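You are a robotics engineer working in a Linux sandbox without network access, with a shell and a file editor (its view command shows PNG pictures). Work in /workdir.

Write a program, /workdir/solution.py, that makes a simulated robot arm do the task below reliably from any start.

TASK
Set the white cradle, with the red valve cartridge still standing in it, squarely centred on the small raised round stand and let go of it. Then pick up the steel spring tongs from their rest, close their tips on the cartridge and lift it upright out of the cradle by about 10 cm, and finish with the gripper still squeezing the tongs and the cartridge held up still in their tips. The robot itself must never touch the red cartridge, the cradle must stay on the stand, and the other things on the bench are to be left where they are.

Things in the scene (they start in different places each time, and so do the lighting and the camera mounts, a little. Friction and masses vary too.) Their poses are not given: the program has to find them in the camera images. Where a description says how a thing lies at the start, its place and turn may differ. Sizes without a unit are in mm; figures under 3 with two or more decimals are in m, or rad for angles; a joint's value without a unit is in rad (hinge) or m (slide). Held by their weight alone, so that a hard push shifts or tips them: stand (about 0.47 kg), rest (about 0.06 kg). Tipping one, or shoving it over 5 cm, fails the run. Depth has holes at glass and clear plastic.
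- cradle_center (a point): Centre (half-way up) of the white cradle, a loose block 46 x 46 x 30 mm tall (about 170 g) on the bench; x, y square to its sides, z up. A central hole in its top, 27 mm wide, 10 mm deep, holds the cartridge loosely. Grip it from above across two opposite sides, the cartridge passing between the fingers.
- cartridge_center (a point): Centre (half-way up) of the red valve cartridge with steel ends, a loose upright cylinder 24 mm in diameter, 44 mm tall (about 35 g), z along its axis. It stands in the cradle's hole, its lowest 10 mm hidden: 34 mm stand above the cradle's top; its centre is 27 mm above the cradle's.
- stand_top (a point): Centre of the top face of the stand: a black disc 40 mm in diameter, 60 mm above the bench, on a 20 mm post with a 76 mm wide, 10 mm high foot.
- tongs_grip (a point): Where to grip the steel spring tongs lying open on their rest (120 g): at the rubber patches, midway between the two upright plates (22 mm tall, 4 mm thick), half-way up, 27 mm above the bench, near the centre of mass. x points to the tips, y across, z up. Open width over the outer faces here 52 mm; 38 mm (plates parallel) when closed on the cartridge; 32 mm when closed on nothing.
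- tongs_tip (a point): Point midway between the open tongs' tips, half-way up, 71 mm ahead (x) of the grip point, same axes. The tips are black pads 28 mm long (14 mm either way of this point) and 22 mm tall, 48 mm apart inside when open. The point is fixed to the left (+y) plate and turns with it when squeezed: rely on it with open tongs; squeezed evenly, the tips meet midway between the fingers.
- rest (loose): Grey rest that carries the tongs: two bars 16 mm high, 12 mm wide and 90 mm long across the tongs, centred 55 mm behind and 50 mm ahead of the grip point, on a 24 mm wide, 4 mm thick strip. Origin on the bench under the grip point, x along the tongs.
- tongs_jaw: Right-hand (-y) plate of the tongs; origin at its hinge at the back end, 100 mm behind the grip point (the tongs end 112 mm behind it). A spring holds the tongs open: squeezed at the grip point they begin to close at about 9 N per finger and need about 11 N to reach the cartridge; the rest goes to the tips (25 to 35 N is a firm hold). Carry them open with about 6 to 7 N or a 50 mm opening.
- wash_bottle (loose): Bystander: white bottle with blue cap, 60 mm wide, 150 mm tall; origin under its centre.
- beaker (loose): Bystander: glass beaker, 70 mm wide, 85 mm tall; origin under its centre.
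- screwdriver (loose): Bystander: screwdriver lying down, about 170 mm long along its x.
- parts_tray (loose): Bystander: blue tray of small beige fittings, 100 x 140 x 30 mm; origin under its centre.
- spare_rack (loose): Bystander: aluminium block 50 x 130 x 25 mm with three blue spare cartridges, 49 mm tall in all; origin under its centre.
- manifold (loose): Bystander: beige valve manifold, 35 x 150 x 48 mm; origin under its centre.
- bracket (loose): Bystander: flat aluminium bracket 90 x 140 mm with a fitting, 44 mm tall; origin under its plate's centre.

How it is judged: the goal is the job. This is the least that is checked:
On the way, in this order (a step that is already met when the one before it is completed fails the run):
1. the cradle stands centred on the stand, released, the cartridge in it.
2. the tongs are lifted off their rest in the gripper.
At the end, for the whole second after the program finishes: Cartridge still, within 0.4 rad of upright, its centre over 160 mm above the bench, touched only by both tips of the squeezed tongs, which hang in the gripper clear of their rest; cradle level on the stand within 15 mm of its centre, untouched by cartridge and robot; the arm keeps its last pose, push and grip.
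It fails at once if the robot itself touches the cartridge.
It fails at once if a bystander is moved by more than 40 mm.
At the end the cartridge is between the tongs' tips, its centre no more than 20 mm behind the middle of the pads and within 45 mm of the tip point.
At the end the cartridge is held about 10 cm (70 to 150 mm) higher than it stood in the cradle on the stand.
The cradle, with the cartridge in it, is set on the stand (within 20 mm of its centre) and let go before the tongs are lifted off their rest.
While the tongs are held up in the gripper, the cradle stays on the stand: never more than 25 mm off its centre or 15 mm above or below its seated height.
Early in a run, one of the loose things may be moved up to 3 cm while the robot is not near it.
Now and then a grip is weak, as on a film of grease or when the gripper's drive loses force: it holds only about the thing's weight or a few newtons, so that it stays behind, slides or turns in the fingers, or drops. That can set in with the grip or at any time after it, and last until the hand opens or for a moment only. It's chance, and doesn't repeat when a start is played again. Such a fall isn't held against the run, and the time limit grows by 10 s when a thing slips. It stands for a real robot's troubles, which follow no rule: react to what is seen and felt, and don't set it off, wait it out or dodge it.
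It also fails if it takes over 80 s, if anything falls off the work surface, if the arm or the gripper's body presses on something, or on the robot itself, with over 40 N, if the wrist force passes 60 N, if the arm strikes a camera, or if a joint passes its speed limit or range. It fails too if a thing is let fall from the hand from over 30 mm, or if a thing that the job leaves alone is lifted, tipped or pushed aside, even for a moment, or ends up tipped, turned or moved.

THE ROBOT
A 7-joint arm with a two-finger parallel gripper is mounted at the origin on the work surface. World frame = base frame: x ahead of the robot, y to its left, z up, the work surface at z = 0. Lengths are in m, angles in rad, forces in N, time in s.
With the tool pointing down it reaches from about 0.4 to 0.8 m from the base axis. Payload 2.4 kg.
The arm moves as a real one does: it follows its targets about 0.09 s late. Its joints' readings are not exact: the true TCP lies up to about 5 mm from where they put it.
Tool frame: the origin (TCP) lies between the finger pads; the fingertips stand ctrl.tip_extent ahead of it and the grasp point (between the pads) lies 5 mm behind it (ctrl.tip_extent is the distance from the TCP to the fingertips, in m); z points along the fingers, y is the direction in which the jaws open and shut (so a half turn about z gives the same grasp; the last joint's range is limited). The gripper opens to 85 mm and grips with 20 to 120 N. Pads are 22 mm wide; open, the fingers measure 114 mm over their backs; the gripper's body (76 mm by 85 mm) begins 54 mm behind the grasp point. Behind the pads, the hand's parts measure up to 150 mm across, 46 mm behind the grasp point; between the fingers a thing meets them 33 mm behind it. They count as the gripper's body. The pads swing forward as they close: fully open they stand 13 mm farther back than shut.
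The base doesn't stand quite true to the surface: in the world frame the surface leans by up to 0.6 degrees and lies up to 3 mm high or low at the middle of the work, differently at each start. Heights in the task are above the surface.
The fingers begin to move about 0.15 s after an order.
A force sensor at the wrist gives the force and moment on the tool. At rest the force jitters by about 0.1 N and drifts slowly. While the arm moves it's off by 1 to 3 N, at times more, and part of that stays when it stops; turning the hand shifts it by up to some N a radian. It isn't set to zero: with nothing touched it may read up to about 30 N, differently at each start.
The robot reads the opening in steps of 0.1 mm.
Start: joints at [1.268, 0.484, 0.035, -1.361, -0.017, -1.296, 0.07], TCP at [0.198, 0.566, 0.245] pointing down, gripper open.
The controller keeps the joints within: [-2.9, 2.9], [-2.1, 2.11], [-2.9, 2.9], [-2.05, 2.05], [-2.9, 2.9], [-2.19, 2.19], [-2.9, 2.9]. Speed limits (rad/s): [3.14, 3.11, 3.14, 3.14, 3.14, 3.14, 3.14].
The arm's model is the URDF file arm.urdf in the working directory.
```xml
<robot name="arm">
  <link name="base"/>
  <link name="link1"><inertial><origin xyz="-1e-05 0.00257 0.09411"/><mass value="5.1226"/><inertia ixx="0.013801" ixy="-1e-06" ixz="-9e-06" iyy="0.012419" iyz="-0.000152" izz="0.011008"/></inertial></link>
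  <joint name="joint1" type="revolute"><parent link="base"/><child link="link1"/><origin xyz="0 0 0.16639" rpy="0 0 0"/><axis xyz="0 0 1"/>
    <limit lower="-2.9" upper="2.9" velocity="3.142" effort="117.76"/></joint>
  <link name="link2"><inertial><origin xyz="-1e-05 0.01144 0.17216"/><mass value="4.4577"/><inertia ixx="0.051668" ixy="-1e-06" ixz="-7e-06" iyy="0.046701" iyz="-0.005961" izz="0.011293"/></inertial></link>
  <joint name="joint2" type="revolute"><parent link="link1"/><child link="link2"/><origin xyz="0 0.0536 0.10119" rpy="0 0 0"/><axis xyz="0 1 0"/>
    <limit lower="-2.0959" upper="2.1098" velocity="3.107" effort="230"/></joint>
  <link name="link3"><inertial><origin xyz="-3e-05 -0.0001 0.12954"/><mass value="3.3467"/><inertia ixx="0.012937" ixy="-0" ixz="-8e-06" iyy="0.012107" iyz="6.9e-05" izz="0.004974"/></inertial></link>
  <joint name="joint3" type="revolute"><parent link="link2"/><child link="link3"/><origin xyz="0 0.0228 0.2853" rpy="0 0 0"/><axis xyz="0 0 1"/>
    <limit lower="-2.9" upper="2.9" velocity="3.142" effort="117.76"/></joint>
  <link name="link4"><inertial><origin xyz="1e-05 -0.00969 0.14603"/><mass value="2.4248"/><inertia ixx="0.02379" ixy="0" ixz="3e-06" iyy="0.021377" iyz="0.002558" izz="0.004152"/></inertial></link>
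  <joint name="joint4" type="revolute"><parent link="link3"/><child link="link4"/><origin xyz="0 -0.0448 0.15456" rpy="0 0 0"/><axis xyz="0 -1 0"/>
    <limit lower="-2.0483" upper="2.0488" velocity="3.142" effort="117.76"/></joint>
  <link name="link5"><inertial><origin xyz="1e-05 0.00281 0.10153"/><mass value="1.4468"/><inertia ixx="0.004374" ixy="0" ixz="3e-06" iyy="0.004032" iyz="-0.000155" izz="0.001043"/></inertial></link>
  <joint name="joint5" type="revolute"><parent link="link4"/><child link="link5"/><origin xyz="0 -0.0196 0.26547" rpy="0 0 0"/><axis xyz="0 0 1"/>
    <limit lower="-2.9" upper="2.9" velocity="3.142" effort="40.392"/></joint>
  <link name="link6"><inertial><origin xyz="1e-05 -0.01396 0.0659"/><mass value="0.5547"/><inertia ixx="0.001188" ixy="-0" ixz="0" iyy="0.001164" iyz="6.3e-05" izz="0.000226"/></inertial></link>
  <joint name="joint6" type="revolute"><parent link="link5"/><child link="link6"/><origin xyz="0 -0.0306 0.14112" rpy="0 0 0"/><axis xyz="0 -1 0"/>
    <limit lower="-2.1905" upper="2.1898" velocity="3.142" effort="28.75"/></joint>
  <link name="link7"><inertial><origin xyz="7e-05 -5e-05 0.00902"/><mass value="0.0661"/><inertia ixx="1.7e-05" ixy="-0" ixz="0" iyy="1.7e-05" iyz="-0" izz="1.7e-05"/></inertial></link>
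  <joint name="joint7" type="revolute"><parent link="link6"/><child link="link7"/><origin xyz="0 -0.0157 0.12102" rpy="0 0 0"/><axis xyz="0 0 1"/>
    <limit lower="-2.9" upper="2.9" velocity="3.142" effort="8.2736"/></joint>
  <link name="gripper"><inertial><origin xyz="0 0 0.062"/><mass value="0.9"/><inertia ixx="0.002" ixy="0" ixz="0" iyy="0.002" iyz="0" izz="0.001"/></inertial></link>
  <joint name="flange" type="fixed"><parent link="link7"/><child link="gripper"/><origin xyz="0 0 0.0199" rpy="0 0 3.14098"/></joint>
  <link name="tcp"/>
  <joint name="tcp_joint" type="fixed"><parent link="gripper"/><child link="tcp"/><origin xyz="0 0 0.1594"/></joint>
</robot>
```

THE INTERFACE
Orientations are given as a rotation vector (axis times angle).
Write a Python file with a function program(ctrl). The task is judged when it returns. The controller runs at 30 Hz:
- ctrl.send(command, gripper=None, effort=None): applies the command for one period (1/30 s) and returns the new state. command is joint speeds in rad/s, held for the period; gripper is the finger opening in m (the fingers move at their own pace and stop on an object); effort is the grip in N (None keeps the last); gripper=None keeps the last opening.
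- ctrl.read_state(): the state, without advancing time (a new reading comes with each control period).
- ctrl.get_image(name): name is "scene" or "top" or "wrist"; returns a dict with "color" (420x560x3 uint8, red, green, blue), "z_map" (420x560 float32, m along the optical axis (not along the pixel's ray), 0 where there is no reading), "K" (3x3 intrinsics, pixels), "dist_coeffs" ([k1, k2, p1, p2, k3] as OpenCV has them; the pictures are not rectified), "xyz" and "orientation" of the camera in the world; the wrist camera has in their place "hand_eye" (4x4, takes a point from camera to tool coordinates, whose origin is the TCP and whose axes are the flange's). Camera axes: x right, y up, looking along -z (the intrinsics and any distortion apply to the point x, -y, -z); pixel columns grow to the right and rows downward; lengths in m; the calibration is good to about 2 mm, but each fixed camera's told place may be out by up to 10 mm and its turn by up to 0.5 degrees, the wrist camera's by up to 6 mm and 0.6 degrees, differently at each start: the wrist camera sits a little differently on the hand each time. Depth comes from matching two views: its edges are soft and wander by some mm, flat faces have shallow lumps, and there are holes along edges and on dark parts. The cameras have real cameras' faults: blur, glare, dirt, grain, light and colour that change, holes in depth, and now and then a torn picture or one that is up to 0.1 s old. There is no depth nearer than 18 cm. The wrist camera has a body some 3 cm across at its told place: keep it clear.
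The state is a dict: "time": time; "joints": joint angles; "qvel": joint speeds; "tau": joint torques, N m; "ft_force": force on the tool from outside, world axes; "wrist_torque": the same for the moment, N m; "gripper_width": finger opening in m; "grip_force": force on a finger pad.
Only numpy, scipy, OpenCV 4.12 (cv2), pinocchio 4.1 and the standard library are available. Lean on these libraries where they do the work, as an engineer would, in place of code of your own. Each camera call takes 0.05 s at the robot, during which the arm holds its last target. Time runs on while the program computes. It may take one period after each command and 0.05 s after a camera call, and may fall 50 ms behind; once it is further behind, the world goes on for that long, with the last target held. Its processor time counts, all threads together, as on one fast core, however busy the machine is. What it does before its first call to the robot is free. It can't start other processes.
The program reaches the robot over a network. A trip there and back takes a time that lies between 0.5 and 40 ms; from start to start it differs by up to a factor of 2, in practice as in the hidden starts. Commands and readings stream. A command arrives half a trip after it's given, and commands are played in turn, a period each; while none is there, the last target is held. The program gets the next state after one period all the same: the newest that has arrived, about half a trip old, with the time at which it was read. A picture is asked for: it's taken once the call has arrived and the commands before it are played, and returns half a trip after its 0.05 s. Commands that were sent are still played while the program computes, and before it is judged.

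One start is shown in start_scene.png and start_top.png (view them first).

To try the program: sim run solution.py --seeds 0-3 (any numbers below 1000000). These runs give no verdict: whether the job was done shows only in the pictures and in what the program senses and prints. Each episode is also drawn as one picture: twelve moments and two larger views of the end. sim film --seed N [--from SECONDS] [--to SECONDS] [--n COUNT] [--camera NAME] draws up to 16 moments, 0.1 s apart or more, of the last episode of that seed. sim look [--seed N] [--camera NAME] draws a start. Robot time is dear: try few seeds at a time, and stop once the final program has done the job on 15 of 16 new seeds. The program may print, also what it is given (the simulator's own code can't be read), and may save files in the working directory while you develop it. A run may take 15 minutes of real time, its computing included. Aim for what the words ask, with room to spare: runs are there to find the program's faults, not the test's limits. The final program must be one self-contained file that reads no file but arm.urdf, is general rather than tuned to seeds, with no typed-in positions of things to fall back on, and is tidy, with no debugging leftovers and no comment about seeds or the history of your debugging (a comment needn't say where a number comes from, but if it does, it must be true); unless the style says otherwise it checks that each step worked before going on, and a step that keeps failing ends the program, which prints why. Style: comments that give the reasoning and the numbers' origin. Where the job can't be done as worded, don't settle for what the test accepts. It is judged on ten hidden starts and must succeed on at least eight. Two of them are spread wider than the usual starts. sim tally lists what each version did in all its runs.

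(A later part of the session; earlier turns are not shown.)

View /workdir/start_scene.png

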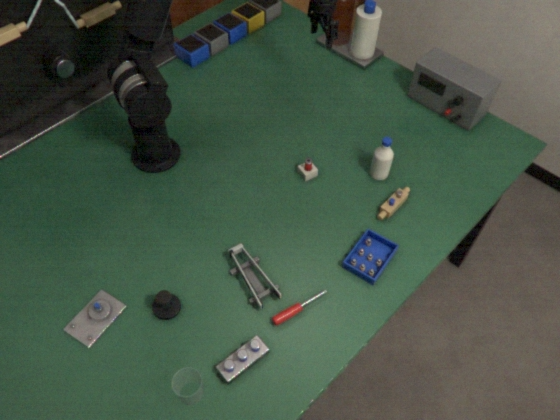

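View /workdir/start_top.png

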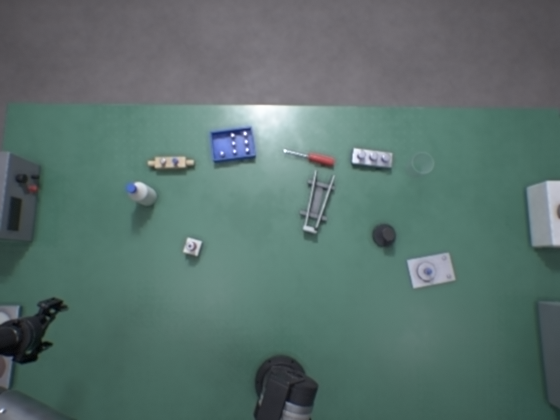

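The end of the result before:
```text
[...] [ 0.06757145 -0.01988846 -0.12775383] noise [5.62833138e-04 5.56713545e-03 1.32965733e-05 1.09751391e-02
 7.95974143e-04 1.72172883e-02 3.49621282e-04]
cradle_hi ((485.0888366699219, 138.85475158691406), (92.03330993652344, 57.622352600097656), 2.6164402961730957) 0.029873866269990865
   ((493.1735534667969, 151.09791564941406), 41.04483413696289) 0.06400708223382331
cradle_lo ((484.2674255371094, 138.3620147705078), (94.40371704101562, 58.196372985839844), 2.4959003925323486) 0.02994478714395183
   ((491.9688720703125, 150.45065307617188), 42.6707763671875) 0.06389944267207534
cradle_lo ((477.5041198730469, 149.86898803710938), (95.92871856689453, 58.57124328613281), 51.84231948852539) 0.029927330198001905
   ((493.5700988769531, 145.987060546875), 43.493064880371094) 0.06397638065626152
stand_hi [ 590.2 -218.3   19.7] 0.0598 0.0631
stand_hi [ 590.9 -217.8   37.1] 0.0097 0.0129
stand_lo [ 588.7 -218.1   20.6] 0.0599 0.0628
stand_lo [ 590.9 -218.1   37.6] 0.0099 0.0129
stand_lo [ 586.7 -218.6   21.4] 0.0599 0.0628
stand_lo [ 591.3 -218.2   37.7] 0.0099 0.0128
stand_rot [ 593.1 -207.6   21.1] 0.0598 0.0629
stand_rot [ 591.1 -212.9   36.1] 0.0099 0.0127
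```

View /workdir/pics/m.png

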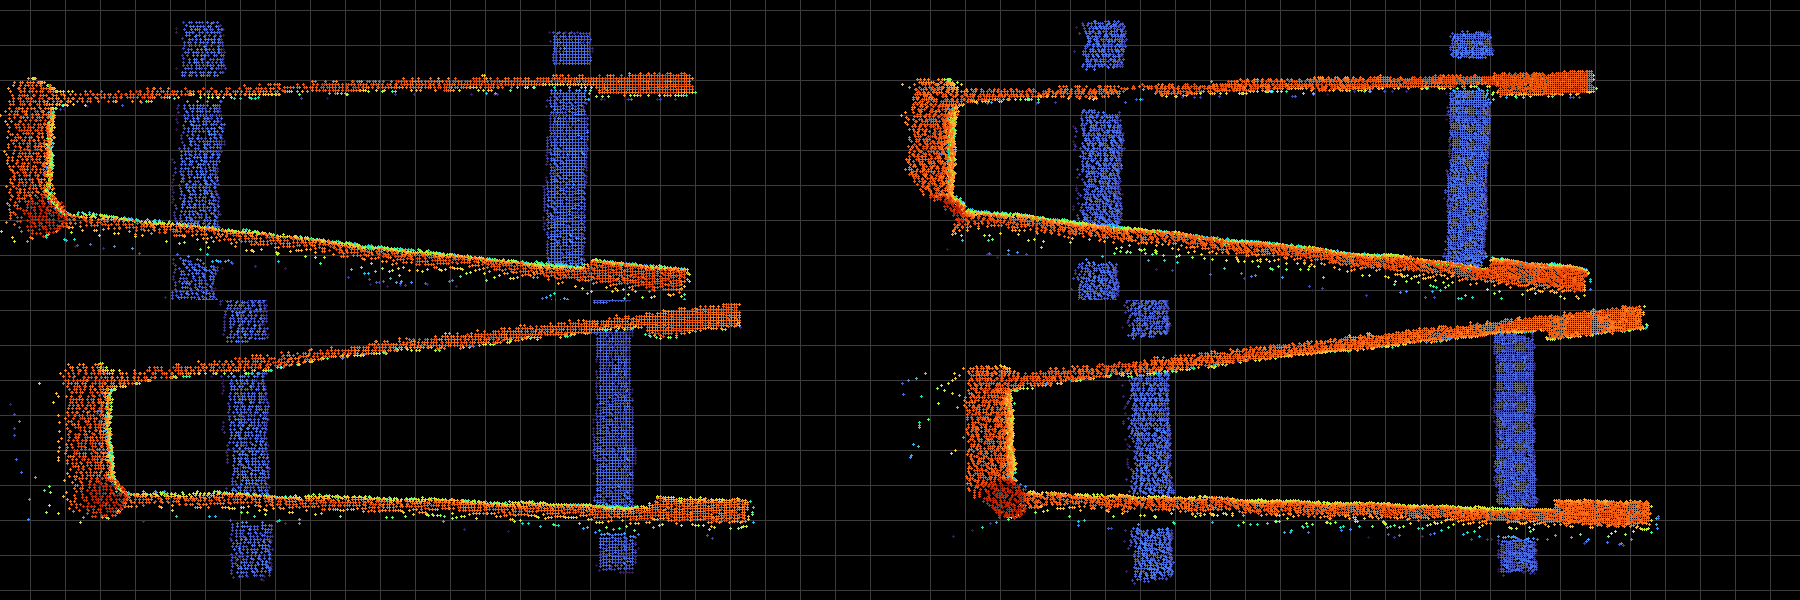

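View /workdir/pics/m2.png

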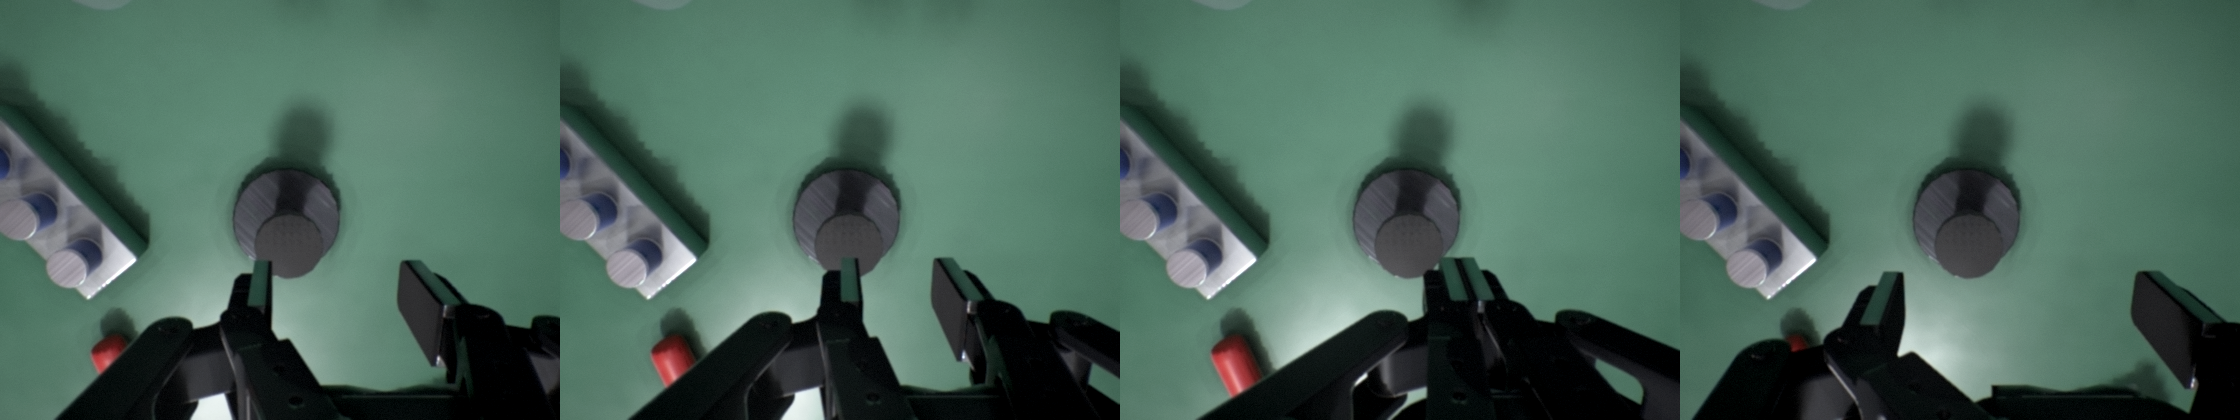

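```bash
cd /workdir; cat > solution.py <<'E'
"""Set the cradle on the stand, then lift the cartridge out of it with the tongs."""
import cv2
import numpy as np
import pinocchio as pin
from scipy import ndimage
from scipy.optimize import least_squares
from scipy.spatial.transform import Rotation

cv2.setNumThreads(1)
DT = 1 / 30

# Sizes from the task sheet.
CRADLE_W, CRADLE_H = 0.046, 0.030
CARTRIDGE_R, CARTRIDGE_OUT = 0.012, 0.034
STAND_R, STAND_H, FOOT_R, FOOT_H = 0.020, 0.060, 0.038, 0.010
TONGS_H, TONGS_BACK, TONGS_FRONT, TIP_AHEAD = 0.022, -0.112, 0.085, 0.071
REST_H = 0.016
PLATE_Y, PLATE_SLOPE = 0.024, 0.07
GRASP_BEHIND = 0.005
PALM_BEHIND = GRASP_BEHIND + 0.033
LIFT = 0.100

CRADLE_GRIP_Z = CRADLE_H + CARTRIDGE_OUT - PALM_BEHIND + 0.005
LOOK_ABOVE = 0.150
TRAVEL_Z = 0.190

HAND = [(-0.015, 0.015, 0.057, -0.014), (-0.022, 0.022, 0.075, 0.035),
        (-0.040, 0.040, 0.045, 0.055), (0.0, 0.095, 0.045, 0.100)]
HELD_CRADLE = [(-0.025, 0.025, 0.025, -CRADLE_GRIP_Z)]
HELD_TONGS = [(TONGS_BACK, TONGS_FRONT, 0.033, -0.012)]


class Failed(Exception):
    """A step did not work; the message says why."""


def rot2(angle):
    c, s = np.cos(angle), np.sin(angle)
    return np.array([[c, -s], [s, c]])


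def wrap(angle):
    return (angle + np.pi) % (2 * np.pi) - np.pi


def azimuth(p):
    return np.arctan2(p[1], p[0])


def pose_at(xy, z, yaw, back=0.0):
    xy = np.asarray(xy[:2]) - rot2(yaw) @ [back, 0.0]
    return np.array([*xy, z, azimuth(xy) + wrap(yaw - azimuth(xy))])


def at_height(pose, z):
    return np.array([pose[0], pose[1], z, pose[3]])


def arc(a, b, s):
    polar = [np.array([np.hypot(*p[:2]), azimuth(p), p[2], p[3]]) for p in (a, b)]
    r, angle, z, yaw = (polar[0] + np.outer(s, polar[1] - polar[0])).T
    return np.c_[r * np.cos(angle), r * np.sin(angle), z, yaw]


def shortfall(pose):
    rise = pose[2] + 0.3003 - 0.2676
    return max(0.0, np.sqrt(max(0.450 ** 2 - rise ** 2, 0.0)) - np.hypot(*pose[:2]))


class Arm:
    def __init__(self, ctrl):
        self.ctrl = ctrl
        self.model = pin.buildModelFromUrdf("arm.urdf")
        self.data = self.model.createData()
        self.tcp = self.model.getFrameId("tcp")
        self.state = ctrl.read_state()
        self.q = np.array(self.state["joints"])
        frame = self.fk(self.q)
        self.pose = np.r_[frame[:3, 3], azimuth(frame[:2, 0])]
        self.sag = np.zeros(3)

    def fk(self, q):
        pin.framesForwardKinematics(self.model, self.data, q)
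        return self.data.oMf[self.tcp].homogeneous.copy()

    def frame(self):
        return self.fk(np.asarray(self.state["joints"]))

    def ik(self, pose, q):
        c, s = np.cos(pose[3]), np.sin(pose[3])
        tangent = np.array([-np.sin(azimuth(pose)), np.cos(azimuth(pose)), 0.0])
        turn = pin.exp3(tangent * shortfall(pose) / 0.27) @ np.array([[c, s, 0], [s, -c, 0], [0, 0, -1.0]])
        q = q.copy()
        for _ in range(3):
            jac = pin.computeFrameJacobian(self.model, self.data, q, self.tcp, pin.LOCAL_WORLD_ALIGNED)
            jac[:, 2] = 0.0
            now = self.fk(q)
            error = np.r_[pose[:3] - self.sag - now[:3, 3], pin.log3(turn @ now[:3, :3].T)]
            q += jac.T @ np.linalg.solve(jac @ jac.T + 1e-6 * np.eye(6), error)
        if np.any(q < self.model.lowerPositionLimit) or np.any(q > self.model.upperPositionLimit):
            raise Failed(f"pose {pose.round(3)} is out of reach")
        return q

    def step(self, pose):
        speed = np.clip((self.ik(pose, self.q) - self.q) / DT, -2.6, 2.6)
        self.state = self.ctrl.send(speed)
        self.q, self.pose = self.q + speed * DT, pose

    def hold(self, seconds, **grip):
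        forces = []
        for _ in range(max(1, round(seconds / DT))):
            self.state = self.ctrl.send(np.zeros(7), **grip)
            forces.append(self.state["ft_force"])
        return np.mean(forces[-4:], axis=0)

    def move(self, goal, speed=0.45, accel=1.2, stop=None):
        start = self.pose
        length = np.linalg.norm(np.diff(arc(start, goal, np.linspace(0, 1, 9))[:, :3], axis=0), axis=1).sum()
        turn = abs(goal[3] - azimuth(goal) - start[3] + azimuth(start))
        seconds = max(1.875 * length / speed, np.sqrt(5.77 * length / accel), 1.875 * turn / 2.2, 0.2)
        t = np.linspace(0, 1, int(np.ceil(seconds / DT)) + 1)[1:]
        for pose in arc(start, goal, t ** 3 * (10 - 15 * t + 6 * t * t)):
            self.step(pose)
            if stop and stop():
                return False
        return True

    def settle(self):
        self.hold(0.3)
        self.sag = self.frame()[:3, 3] - self.fk(self.q)[:3, 3]

    def bump_guard(self, limit):
        zero = np.array(self.state["ft_force"])
        return lambda: np.linalg.norm(self.state["ft_force"] - zero) > limit

    def feel_down(self, lowest, speed, force):
        zero = self.hold(0.15)[2]
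        while self.pose[2] > lowest:
            self.step(at_height(self.pose, max(lowest, self.pose[2] - speed * DT)))
            if self.state["ft_force"][2] - zero > force:
                return True
        return self.hold(0.2)[2] - zero > force

    def grip(self, width, effort):
        self.hold(0.3, gripper=width, effort=effort)
        widths = []
        while len(widths) < 4 or np.ptp(widths[-4:]) > 0.00025 and len(widths) < 60:
            self.hold(DT)
            widths.append(self.width)

    @property
    def width(self):
        return self.state["gripper_width"]


class View:
    rays = {}

    def __init__(self, image, camera):
        self.image, self.camera, self.color = image, camera, image["color"]
        depth = image["z_map"]
        key = image["K"].tobytes()
        if key not in self.rays:
            pixels = np.mgrid[:depth.shape[0], :depth.shape[1]][::-1].reshape(2, -1).T.astype(np.float32)
            xy = cv2.undistortPoints(pixels[:, None], image["K"], image["dist_coeffs"])[:, 0]
            self.rays[key] = np.c_[xy[:, 0], -xy[:, 1], -np.ones(len(xy))].astype(np.float32)
        self.directions = (self.rays[key] @ camera[:3, :3].T.astype(np.float32)).reshape(*depth.shape, 3)
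        points = self.directions * depth[..., None] + camera[:3, 3].astype(np.float32)
        self.valid = depth > 0
        self.xy = points[..., :2]
        sample = points[::6, ::6][self.valid[::6, ::6]]
        sample = sample[(abs(sample[:, 2]) < 0.03) & (sample[:, 0] > 0.2)].astype(float)
        if len(sample) < 100:
            raise Failed("the bench is not in the picture")
        design = np.c_[sample[:, :2], np.ones(len(sample))]
        self.plane = np.array([0.0, 0.0, np.median(sample[:, 2])])
        for band in (0.015, 0.007, 0.004):
            near = abs(design @ self.plane - sample[:, 2]) < band
            self.plane = np.linalg.lstsq(design[near], sample[near, 2], rcond=None)[0]
        a, b, c = self.plane.astype(np.float32)
        self.height = points[..., 2] - a * points[..., 0] - b * points[..., 1] - c

    def bench(self, xy):
        return self.plane @ [xy[0], xy[1], 1.0]

    def face(self, near, radius, height, band=0.003):
        mask = self.valid & (abs(self.height - height) < band)
        mask &= np.hypot(self.xy[..., 0] - near[0], self.xy[..., 1] - near[1]) < radius
        mask = cv2.morphologyEx(mask.astype(np.uint8), cv2.MORPH_OPEN, np.ones((3, 3), np.uint8))
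        count, labels, stats, _ = cv2.connectedComponentsWithStats(cv2.dilate(mask, np.ones((5, 5), np.uint8)))
        blobs = np.argsort(-stats[1:, cv2.CC_STAT_AREA])[:4] + 1
        return [self.xy[(labels == i) & (mask > 0)] for i in blobs if stats[i, cv2.CC_STAT_AREA] > 200]

    def project(self, points):
        local = (np.atleast_2d(points) - self.camera[:3, 3]) @ self.camera[:3, :3] * [1, -1, -1]
        return cv2.projectPoints(local, np.zeros(3), np.zeros(3), self.image["K"], self.image["dist_coeffs"])[0][:, 0]


def find_disc(view, near, radius, height, search=0.07):
    for points in view.face(near, search, height):
        rim = cv2.convexHull(points)[:, 0].astype(float)
        fit = least_squares(lambda c: np.linalg.norm(rim - c, axis=1) - radius, points.mean(0).astype(float),
                            loss="soft_l1", f_scale=0.0005)
        if np.median(abs(fit.fun)) < 0.0012 and cv2.contourArea(rim.astype(np.float32)) > 0.6 * np.pi * radius ** 2:
            return fit.x
    raise Failed(f"no disc of {2000 * radius:.0f} mm seen {1000 * height:.0f} mm above the bench")


def find_cradle(view, near, base):
    for points in view.face(near, 0.08, base + CRADLE_H):
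        centre, size, degrees = cv2.minAreaRect(points * 1000)
        if max(abs(np.array(size) / 1000 - CRADLE_W)) < 0.004:
            return np.array(centre) / 1000, np.radians(degrees)
    raise Failed("the cradle is not seen standing level")


def find_tongs(view, guess):
    centre, yaw = np.array(guess[:2]), guess[2]
    raised = view.valid & (view.height > 0.018) & (view.height < 0.05)
    xy, height = view.xy[raised].astype(float), view.height[raised]
    x, y = ((xy - centre) @ rot2(yaw)).T
    near = (x > TONGS_BACK - 0.04) & (x < TONGS_FRONT + 0.04) & (abs(y) < 0.07)
    top = np.percentile(height[near & (abs(x) < 0.04)], 75)
    xy = xy[near & (abs(height - top) < 0.0025)]

    def misfit(p, points):
        x, y = ((points - p[:2]) @ rot2(p[2])).T
        return abs(y) - PLATE_Y - PLATE_SLOPE * x

    p = np.array([*centre, yaw])
    for scale in (0.01, 0.004, 0.002):
        x, y = ((xy - p[:2]) @ rot2(p[2])).T
        plates = xy[(x > -0.08) & (x < 0.045)][::2]
        ahead = rot2(p[2])[:, 1]
        fit = least_squares(lambda d: misfit(p + [*(ahead * d[0]), d[1]], plates), [0.0, 0.0], loss="cauchy", f_scale=scale)
        p = p + [*(ahead * fit.x[0]), fit.x[1]]
        x, y = ((xy - p[:2]) @ rot2(p[2])).T
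        own = abs(y) < PLATE_Y + PLATE_SLOPE * x + 0.006
        back, front = np.percentile(x[own], [0.3, 99.7])
        p[:2] += rot2(p[2])[:, 0] * (back + front - TONGS_BACK - TONGS_FRONT) / 2
    print("tongs fit", front - back, np.median(abs(fit.fun)), top)
    if abs(front - back - (TONGS_FRONT - TONGS_BACK)) > 0.008 or np.median(abs(fit.fun)) > 0.002:
        raise Failed("the tongs are not seen lying flat")
    return p, top


def stand_relief(x, y):
    r = np.hypot(x, y)
    return np.select([r < STAND_R, r < FOOT_R], [STAND_H, FOOT_H]), r < 0.055


def cradle_relief(x, y):
    r = np.hypot(x, y)
    block = np.maximum(abs(x), abs(y)) < CRADLE_W / 2
    return np.select([r < CARTRIDGE_R, block], [CRADLE_H + CARTRIDGE_OUT, CRADLE_H]), r < 0.05


def tongs_relief(x, y, base=REST_H):
    plates = (x < TONGS_FRONT) & (abs(abs(y) - PLATE_Y - PLATE_SLOPE * x) < 0.004)
    steel = (x > TONGS_BACK) & (plates | (x < -0.095) & (abs(y) < 0.018))
    bars = (abs(y) < 0.045) & ((abs(x + 0.055) < 0.006) | (abs(x - 0.050) < 0.006))
    return np.select([steel, bars], [base + TONGS_H, base]), (x > -0.12) & (x < 0.095) & (abs(y) < 0.05)


class Overview:
    CELL, CORNER, SHAPE = 0.004, np.array([0.25, -0.60]), (150, 300)

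    def __init__(self, ctrl):
        image = ctrl.get_image("top")
        camera = np.eye(4)
        camera[:3, :3], camera[:3, 3] = Rotation.from_rotvec(image["orientation"]).as_matrix(), image["xyz"]
        view = View(image, camera)
        cells = np.rint((view.xy - self.CORNER) / self.CELL).astype(int)
        keep = view.valid & (view.height > -0.03) & np.all((cells >= 0) & (cells < self.SHAPE), axis=2)
        order = np.argsort(view.height[keep])
        index = tuple(cells[keep][order].T)
        height, grey = np.full(self.SHAPE, np.nan, np.float32), np.zeros(self.SHAPE, np.uint8)
        height[index], grey[index] = view.height[keep][order], view.color[keep][order].mean(1)
        nearest = tuple(ndimage.distance_transform_edt(np.isnan(height), return_distances=False, return_indices=True))
        self.height, grey = height[nearest], grey[nearest]
        self.brightness = cv2.blur(grey, (9, 9)) / np.maximum(cv2.medianBlur(grey, 41), 1)
        solid = keep & (cv2.medianBlur(np.where(keep, view.height, 0), 3) > 0.008) & (view.height < 0.17)
        glass = cv2.morphologyEx((~view.valid).astype(np.uint8), cv2.MORPH_OPEN, np.ones((6, 6), np.uint8)) > 0
        rays = view.directions[glass]
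        glass = camera[:3, 3] + rays * ((0.04 - camera[2, 3]) / rays[:, 2:])
        self.obstacles = np.r_[np.c_[view.xy[solid], view.height[solid]], glass + [0, 0, 0.045]]

    def find(self, relief, yaws, reach, allowed=True):
        n = int(reach / self.CELL)
        grid = np.mgrid[-n:n + 1, -n:n + 1].transpose(1, 2, 0) * self.CELL
        errors = []
        for yaw in yaws:
            shape, window = (a.astype(np.float32) for a in relief(*(grid @ rot2(yaw)).transpose(2, 0, 1)))
            shape = cv2.GaussianBlur(shape, (0, 0), 0.8) * window
            error = cv2.filter2D(self.height ** 2, -1, window) - 2 * cv2.filter2D(self.height, -1, shape)
            errors.append(np.where(allowed, 1 + error / (shape ** 2).sum(), np.inf))
        k, i, j = np.unravel_index(np.argmin(errors), (len(yaws), *self.SHAPE))
        return np.array([*(self.CORNER + self.CELL * np.array([i, j])), yaws[k]])


def clearance(poses, boxes, obstacles):
    gap = 0.05
    for pose in np.atleast_2d(poses):
        near = obstacles[np.hypot(*(obstacles[:, :2] - pose[:2]).T) < 0.17]
        x, y = ((near[:, :2] - pose[:2]) @ rot2(pose[3])).T
        for back, front, half, bottom in boxes:
            outside = np.maximum([np.maximum(back - x, x - front), abs(y) - half, pose[2] + bottom - near[:, 2]], 0)
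            gap = np.linalg.norm(outside, axis=0).min(initial=gap)
    return gap


class Job:
    def __init__(self, ctrl):
        self.ctrl, self.arm = ctrl, Arm(ctrl)
        self.camera_shift = np.zeros(3)

    def say(self, text):
        print(f"{self.arm.state['time']:5.1f} s  {text}")

    def look(self):
        self.arm.settle()
        image = self.ctrl.get_image("wrist")
        mount = np.array(image["hand_eye"])
        mount[:3, 3] += self.camera_shift
        return View(image, self.arm.frame() @ mount)

    def travel(self, goal):
        self.arm.move(at_height(self.arm.pose, max(self.arm.pose[2], TRAVEL_Z)))
        self.arm.move(at_height(goal, max(goal[2], TRAVEL_Z)), speed=0.7, accel=1.5)

    def lower(self, goal, speed=0.25):
        if not self.arm.move(goal, speed, stop=self.arm.bump_guard(10.0)):
            raise Failed("bumped into something on the way down")

    def others(self, *places):
        keep = np.all([np.hypot(*(self.obstacles[:, :2] - p[:2]).T) > 0.048 for p in places], axis=0)
        return self.obstacles[keep]

    def best_yaw(self, yaws, poses_for, boxes, obstacles):
        def cost(yaw):
            poses = np.array(poses_for(yaw))
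            wrist = max(abs(p[3] - azimuth(p)) for p in poses)
            return (-min(clearance(poses, boxes, obstacles), 0.035) + 2 * max(map(shortfall, poses))
                    + 0.003 * abs(poses[0][3] - azimuth(poses[0]) - self.arm.pose[3] + azimuth(self.arm.pose)) + (wrist > 2.5))
        return min(yaws, key=cost)

    def survey(self):
        overview = Overview(self.ctrl)
        self.stand = overview.find(stand_relief, [0.0], 0.056, overview.brightness < 0.95)[:2]
        self.cradle = overview.find(cradle_relief, np.arange(6) * np.pi / 12, 0.052, overview.brightness > 0.95)
        self.tongs = overview.find(tongs_relief, np.arange(-np.pi, np.pi, np.pi / 18), 0.132)
        self.obstacles = overview.obstacles
        self.say(f"stand {self.stand.round(3)}, cradle {self.cradle.round(3)}, tongs {self.tongs.round(3)}")

    def calibrate(self):
        arm, rough = self.arm, self.stand
        rows, seen = [], []
        for turn in (1.2, -1.2, 0.0):
            self.travel(pose_at(self.stand, STAND_H + LOOK_ABOVE, azimuth(self.stand) + turn))
            view = self.look()
            self.stand = find_disc(view, self.stand, STAND_R, STAND_H)
            rows.append(np.c_[np.eye(2), -arm.frame()[:2, :2]])
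            seen.append(self.stand)
        solution = np.linalg.lstsq(np.vstack(rows), np.hstack(seen), rcond=None)[0]
        print("resid", ((np.vstack(rows) @ solution - np.hstack(seen)) * 1e3).round(2))
        self.stand = solution[:2]
        self.camera_shift[:2] += solution[2:]
        top = view.bench(self.stand) + STAND_H
        arm.hold(DT, gripper=0.0, effort=20)
        yaw = self.best_yaw(azimuth(self.stand) + np.linspace(-1.5, 1.5, 7), lambda a: [pose_at(self.stand, STAND_H + 0.014, a)], HAND, self.others(rough))
        arm.move(pose_at(self.stand, arm.pose[2], yaw))
        self.lower(pose_at(self.stand, top + self.ctrl.tip_extent + 0.012, yaw))
        arm.settle()
        if not arm.feel_down(top + self.ctrl.tip_extent - 0.012, 0.010, 3.0):
            raise Failed("did not feel the stand")
        touched = arm.frame()[2, 3] - self.ctrl.tip_extent
        self.camera_shift[2] -= touched - top
        arm.move(at_height(arm.pose, arm.pose[2] + 0.02))
        arm.hold(DT, gripper=0.085)
        for place in (self.obstacles.T, self.cradle, self.tongs):
            place[0] += (self.stand - rough)[0]
            place[1] += (self.stand - rough)[1]
        self.say(f"camera shift {(1000 * self.camera_shift).round(1)} mm")

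    def pick_cradle(self):
        arm = self.arm
        def choose():
            return self.best_yaw(self.cradle[2] + np.arange(4) * np.pi / 2, lambda a: [pose_at(self.cradle, CRADLE_GRIP_Z, a)], HAND, self.others(self.cradle))
        self.travel(pose_at(self.cradle, CRADLE_H + LOOK_ABOVE, choose(), 0.02))
        view = self.look()
        centre, yaw = find_cradle(view, self.cradle, 0.0)
        print("cart", find_disc(view, centre, CARTRIDGE_R, CRADLE_H + CARTRIDGE_OUT, 0.03) - centre)
        self.obstacles = self.others(self.cradle)
        self.cradle = np.array([*centre, yaw])
        grip = pose_at(centre, view.bench(centre) + CRADLE_GRIP_Z, choose())
        arm.hold(DT, gripper=0.07, effort=40)
        arm.move(at_height(grip, arm.pose[2]))
        self.lower(at_height(grip, grip[2] + 0.01))
        arm.settle()
        self.lower(grip)
        arm.grip(0.038, 40)
        self.ctrl.get_image("wrist")
        self.say(f"cradle gripped {arm.width} {arm.state['grip_force']}")
        arm.move(at_height(grip, grip[2] + 0.015))
        arm.hold(0.2)
        self.ctrl.get_image("wrist")

    def set_cradle(self):
        arm = self.arm
        others = self.others(self.stand)
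        yaw = self.best_yaw(azimuth(self.stand) + np.linspace(-2.4, 2.4, 17), lambda a: [pose_at(self.stand, 0.05, a, 0.085), pose_at(self.stand, STAND_H + CRADLE_GRIP_Z, a)], HAND + HELD_CRADLE, others)
        beside = pose_at(self.stand, 0.0, yaw, 0.085)
        for z in np.arange(CRADLE_GRIP_Z + 0.015, 0.22, 0.01):
            if clearance(arc(at_height(arm.pose, z), at_height(beside, z), np.linspace(0, 1, 25)), HAND + HELD_CRADLE, self.obstacles) > 0.012:
                break
        self.say(f"carry at {z}")
        arm.move(at_height(arm.pose, z))
        arm.move(at_height(beside, z))
        arm.move(at_height(beside, STAND_H + CRADLE_GRIP_Z + 0.03))
        view = self.look()
        print("stand moved", find_disc(view, self.stand, STAND_R, STAND_H) - self.stand)
        self.stand = find_disc(view, self.stand, STAND_R, STAND_H)
        seat = pose_at(self.stand, view.bench(self.stand) + STAND_H + CRADLE_GRIP_Z, yaw)
        arm.move(at_height(seat, seat[2] + 0.012))
        arm.move(at_height(seat, seat[2] + 0.004))
        felt = arm.feel_down(seat[2] - 0.002, 0.01, 2.0)
        self.say(f"set down {felt} {arm.frame()[2, 3] - seat[2]}")
        self.ctrl.get_image("wrist")
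        arm.grip(0.07, 40)
        self.travel(at_height(seat, STAND_H + CRADLE_H + LOOK_ABOVE))
        view = self.look()
        centre, _ = find_cradle(view, self.stand, STAND_H)
        self.cartridge = find_disc(view, centre, CARTRIDGE_R, STAND_H + CRADLE_H + CARTRIDGE_OUT, 0.03)
        self.cradle_top = view.bench(centre) + STAND_H + CRADLE_H
        self.say(f"cradle off {centre - self.stand} cartridge {self.cartridge - centre}")

    def pick_tongs(self):
        arm = self.arm
        self.travel(pose_at(self.tongs, REST_H + TONGS_H + LOOK_ABOVE, self.tongs[2], 0.015))
        view = self.look()
        self.tongs, top = find_tongs(view, self.tongs)
        grip = pose_at(self.tongs, view.bench(self.tongs) + top - TONGS_H / 2 - GRASP_BEHIND, self.tongs[2])
        arm.move(at_height(grip, arm.pose[2]))
        self.lower(grip)
        arm.grip(0.049, 20)
        self.ctrl.get_image("wrist")
        self.say(f"tongs gripped {arm.width} {arm.state['grip_force']}")
        arm.move(at_height(grip, grip[2] + 0.015))
        arm.hold(0.2)
        self.ctrl.get_image("wrist")

    def lift_cartridge(self):
        arm = self.arm
        z = self.cradle_top + 0.018 - GRASP_BEHIND
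        yaw = self.best_yaw(azimuth(self.stand) + np.linspace(-2.4, 2.4, 17), lambda a: [pose_at(self.cartridge, z, a, TIP_AHEAD)], HAND + HELD_TONGS, self.others(self.stand))
        at = pose_at(self.cartridge, z, yaw, TIP_AHEAD)
        arm.move(at_height(arm.pose, z + 0.04))
        arm.move(at_height(at, z + 0.04))
        arm.settle()
        self.ctrl.get_image("wrist")
        self.lower(at)
        arm.settle()
        self.ctrl.get_image("wrist")
        arm.grip(0.025, 30)
        self.say(f"squeezed {arm.width} {arm.state['grip_force']}")
        self.ctrl.get_image("wrist")
        arm.move(at_height(at, z + 0.007))
        arm.hold(0.2)
        self.ctrl.get_image("wrist")
        arm.move(at_height(at, z + LIFT), 0.15)
        arm.hold(0.5)
        self.ctrl.get_image("wrist")
        self.ctrl.get_image("top")
        self.ctrl.get_image("scene")
        self.say(f"lifted {arm.width} {arm.state['grip_force']}")


def program(ctrl):
    job = Job(ctrl)
    try:
        for step in (job.survey, job.calibrate, job.pick_cradle, job.set_cradle, job.pick_tongs, job.lift_cartridge):
            step()
    except Failed as why:
        job.say(f"stopped: {why}")
E
cat > logger.py <<'E'


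_program = program
class _Log:
    def __init__(s,c): s.c=c; s.tip_extent=c.tip_extent; s.S=[]; s.I=[]; s.st=None
    def read_state(s): s.st=s.c.read_state(); return s.st
    def send(s,v,**k): s.st=s.c.send(v,**k); s.S.append((s.st,k)); return s.st
    def get_image(s,n): im=s.c.get_image(n); s.I.append((n,im,s.st)); return im
def program(ctrl):
    import pickle,time,traceback
    L=_Log(ctrl)
    try: _program(L)
    except Exception: print(traceback.format_exc())
    name='data/r_%d.pkl'%(abs(L.I[0][1]['xyz'][0]*1e7+L.I[0][1]['xyz'][1]*1e8)%100000)
    print(name); pickle.dump((L.I,L.S),open(name,'wb'))
E
cat > dev.sh <<'E'
cat solution.py logger.py > dev.py; sim run dev.py --seeds $1
E
sh dev.sh 1
```

```text
seed 1: ran (18.25 s, 0.22 s of it while the program computed)
  peaks (forces smoothed over 0.04 s; joint_speed as a share of its limit): {'wrist_N': 8.61, 'joint_speed': 0.67}
  printed:
      0.0 s  stand [0.614 0.324], cradle [0.618 0.132 0.262], tongs [ 0.47  -0.348  0.175]
    resid [ 4.92 -1.9  -0.05 -5.5  -4.87  7.4 ]
      9.9 s  camera shift [-7.4  7.8  0.8] mm
    cart [-5.40044663e-05  2.74734563e-04]
     14.3 s  cradle gripped 0.044958 42.044439017772675
     14.8 s  carry at 0.046
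     16.9 s  stopped: no disc of 40 mm seen 60 mm above the bench
    data/r_94815.pkl
seed 1 drawn, picture: /workdir/pics/film_4_1.png
1 run
```

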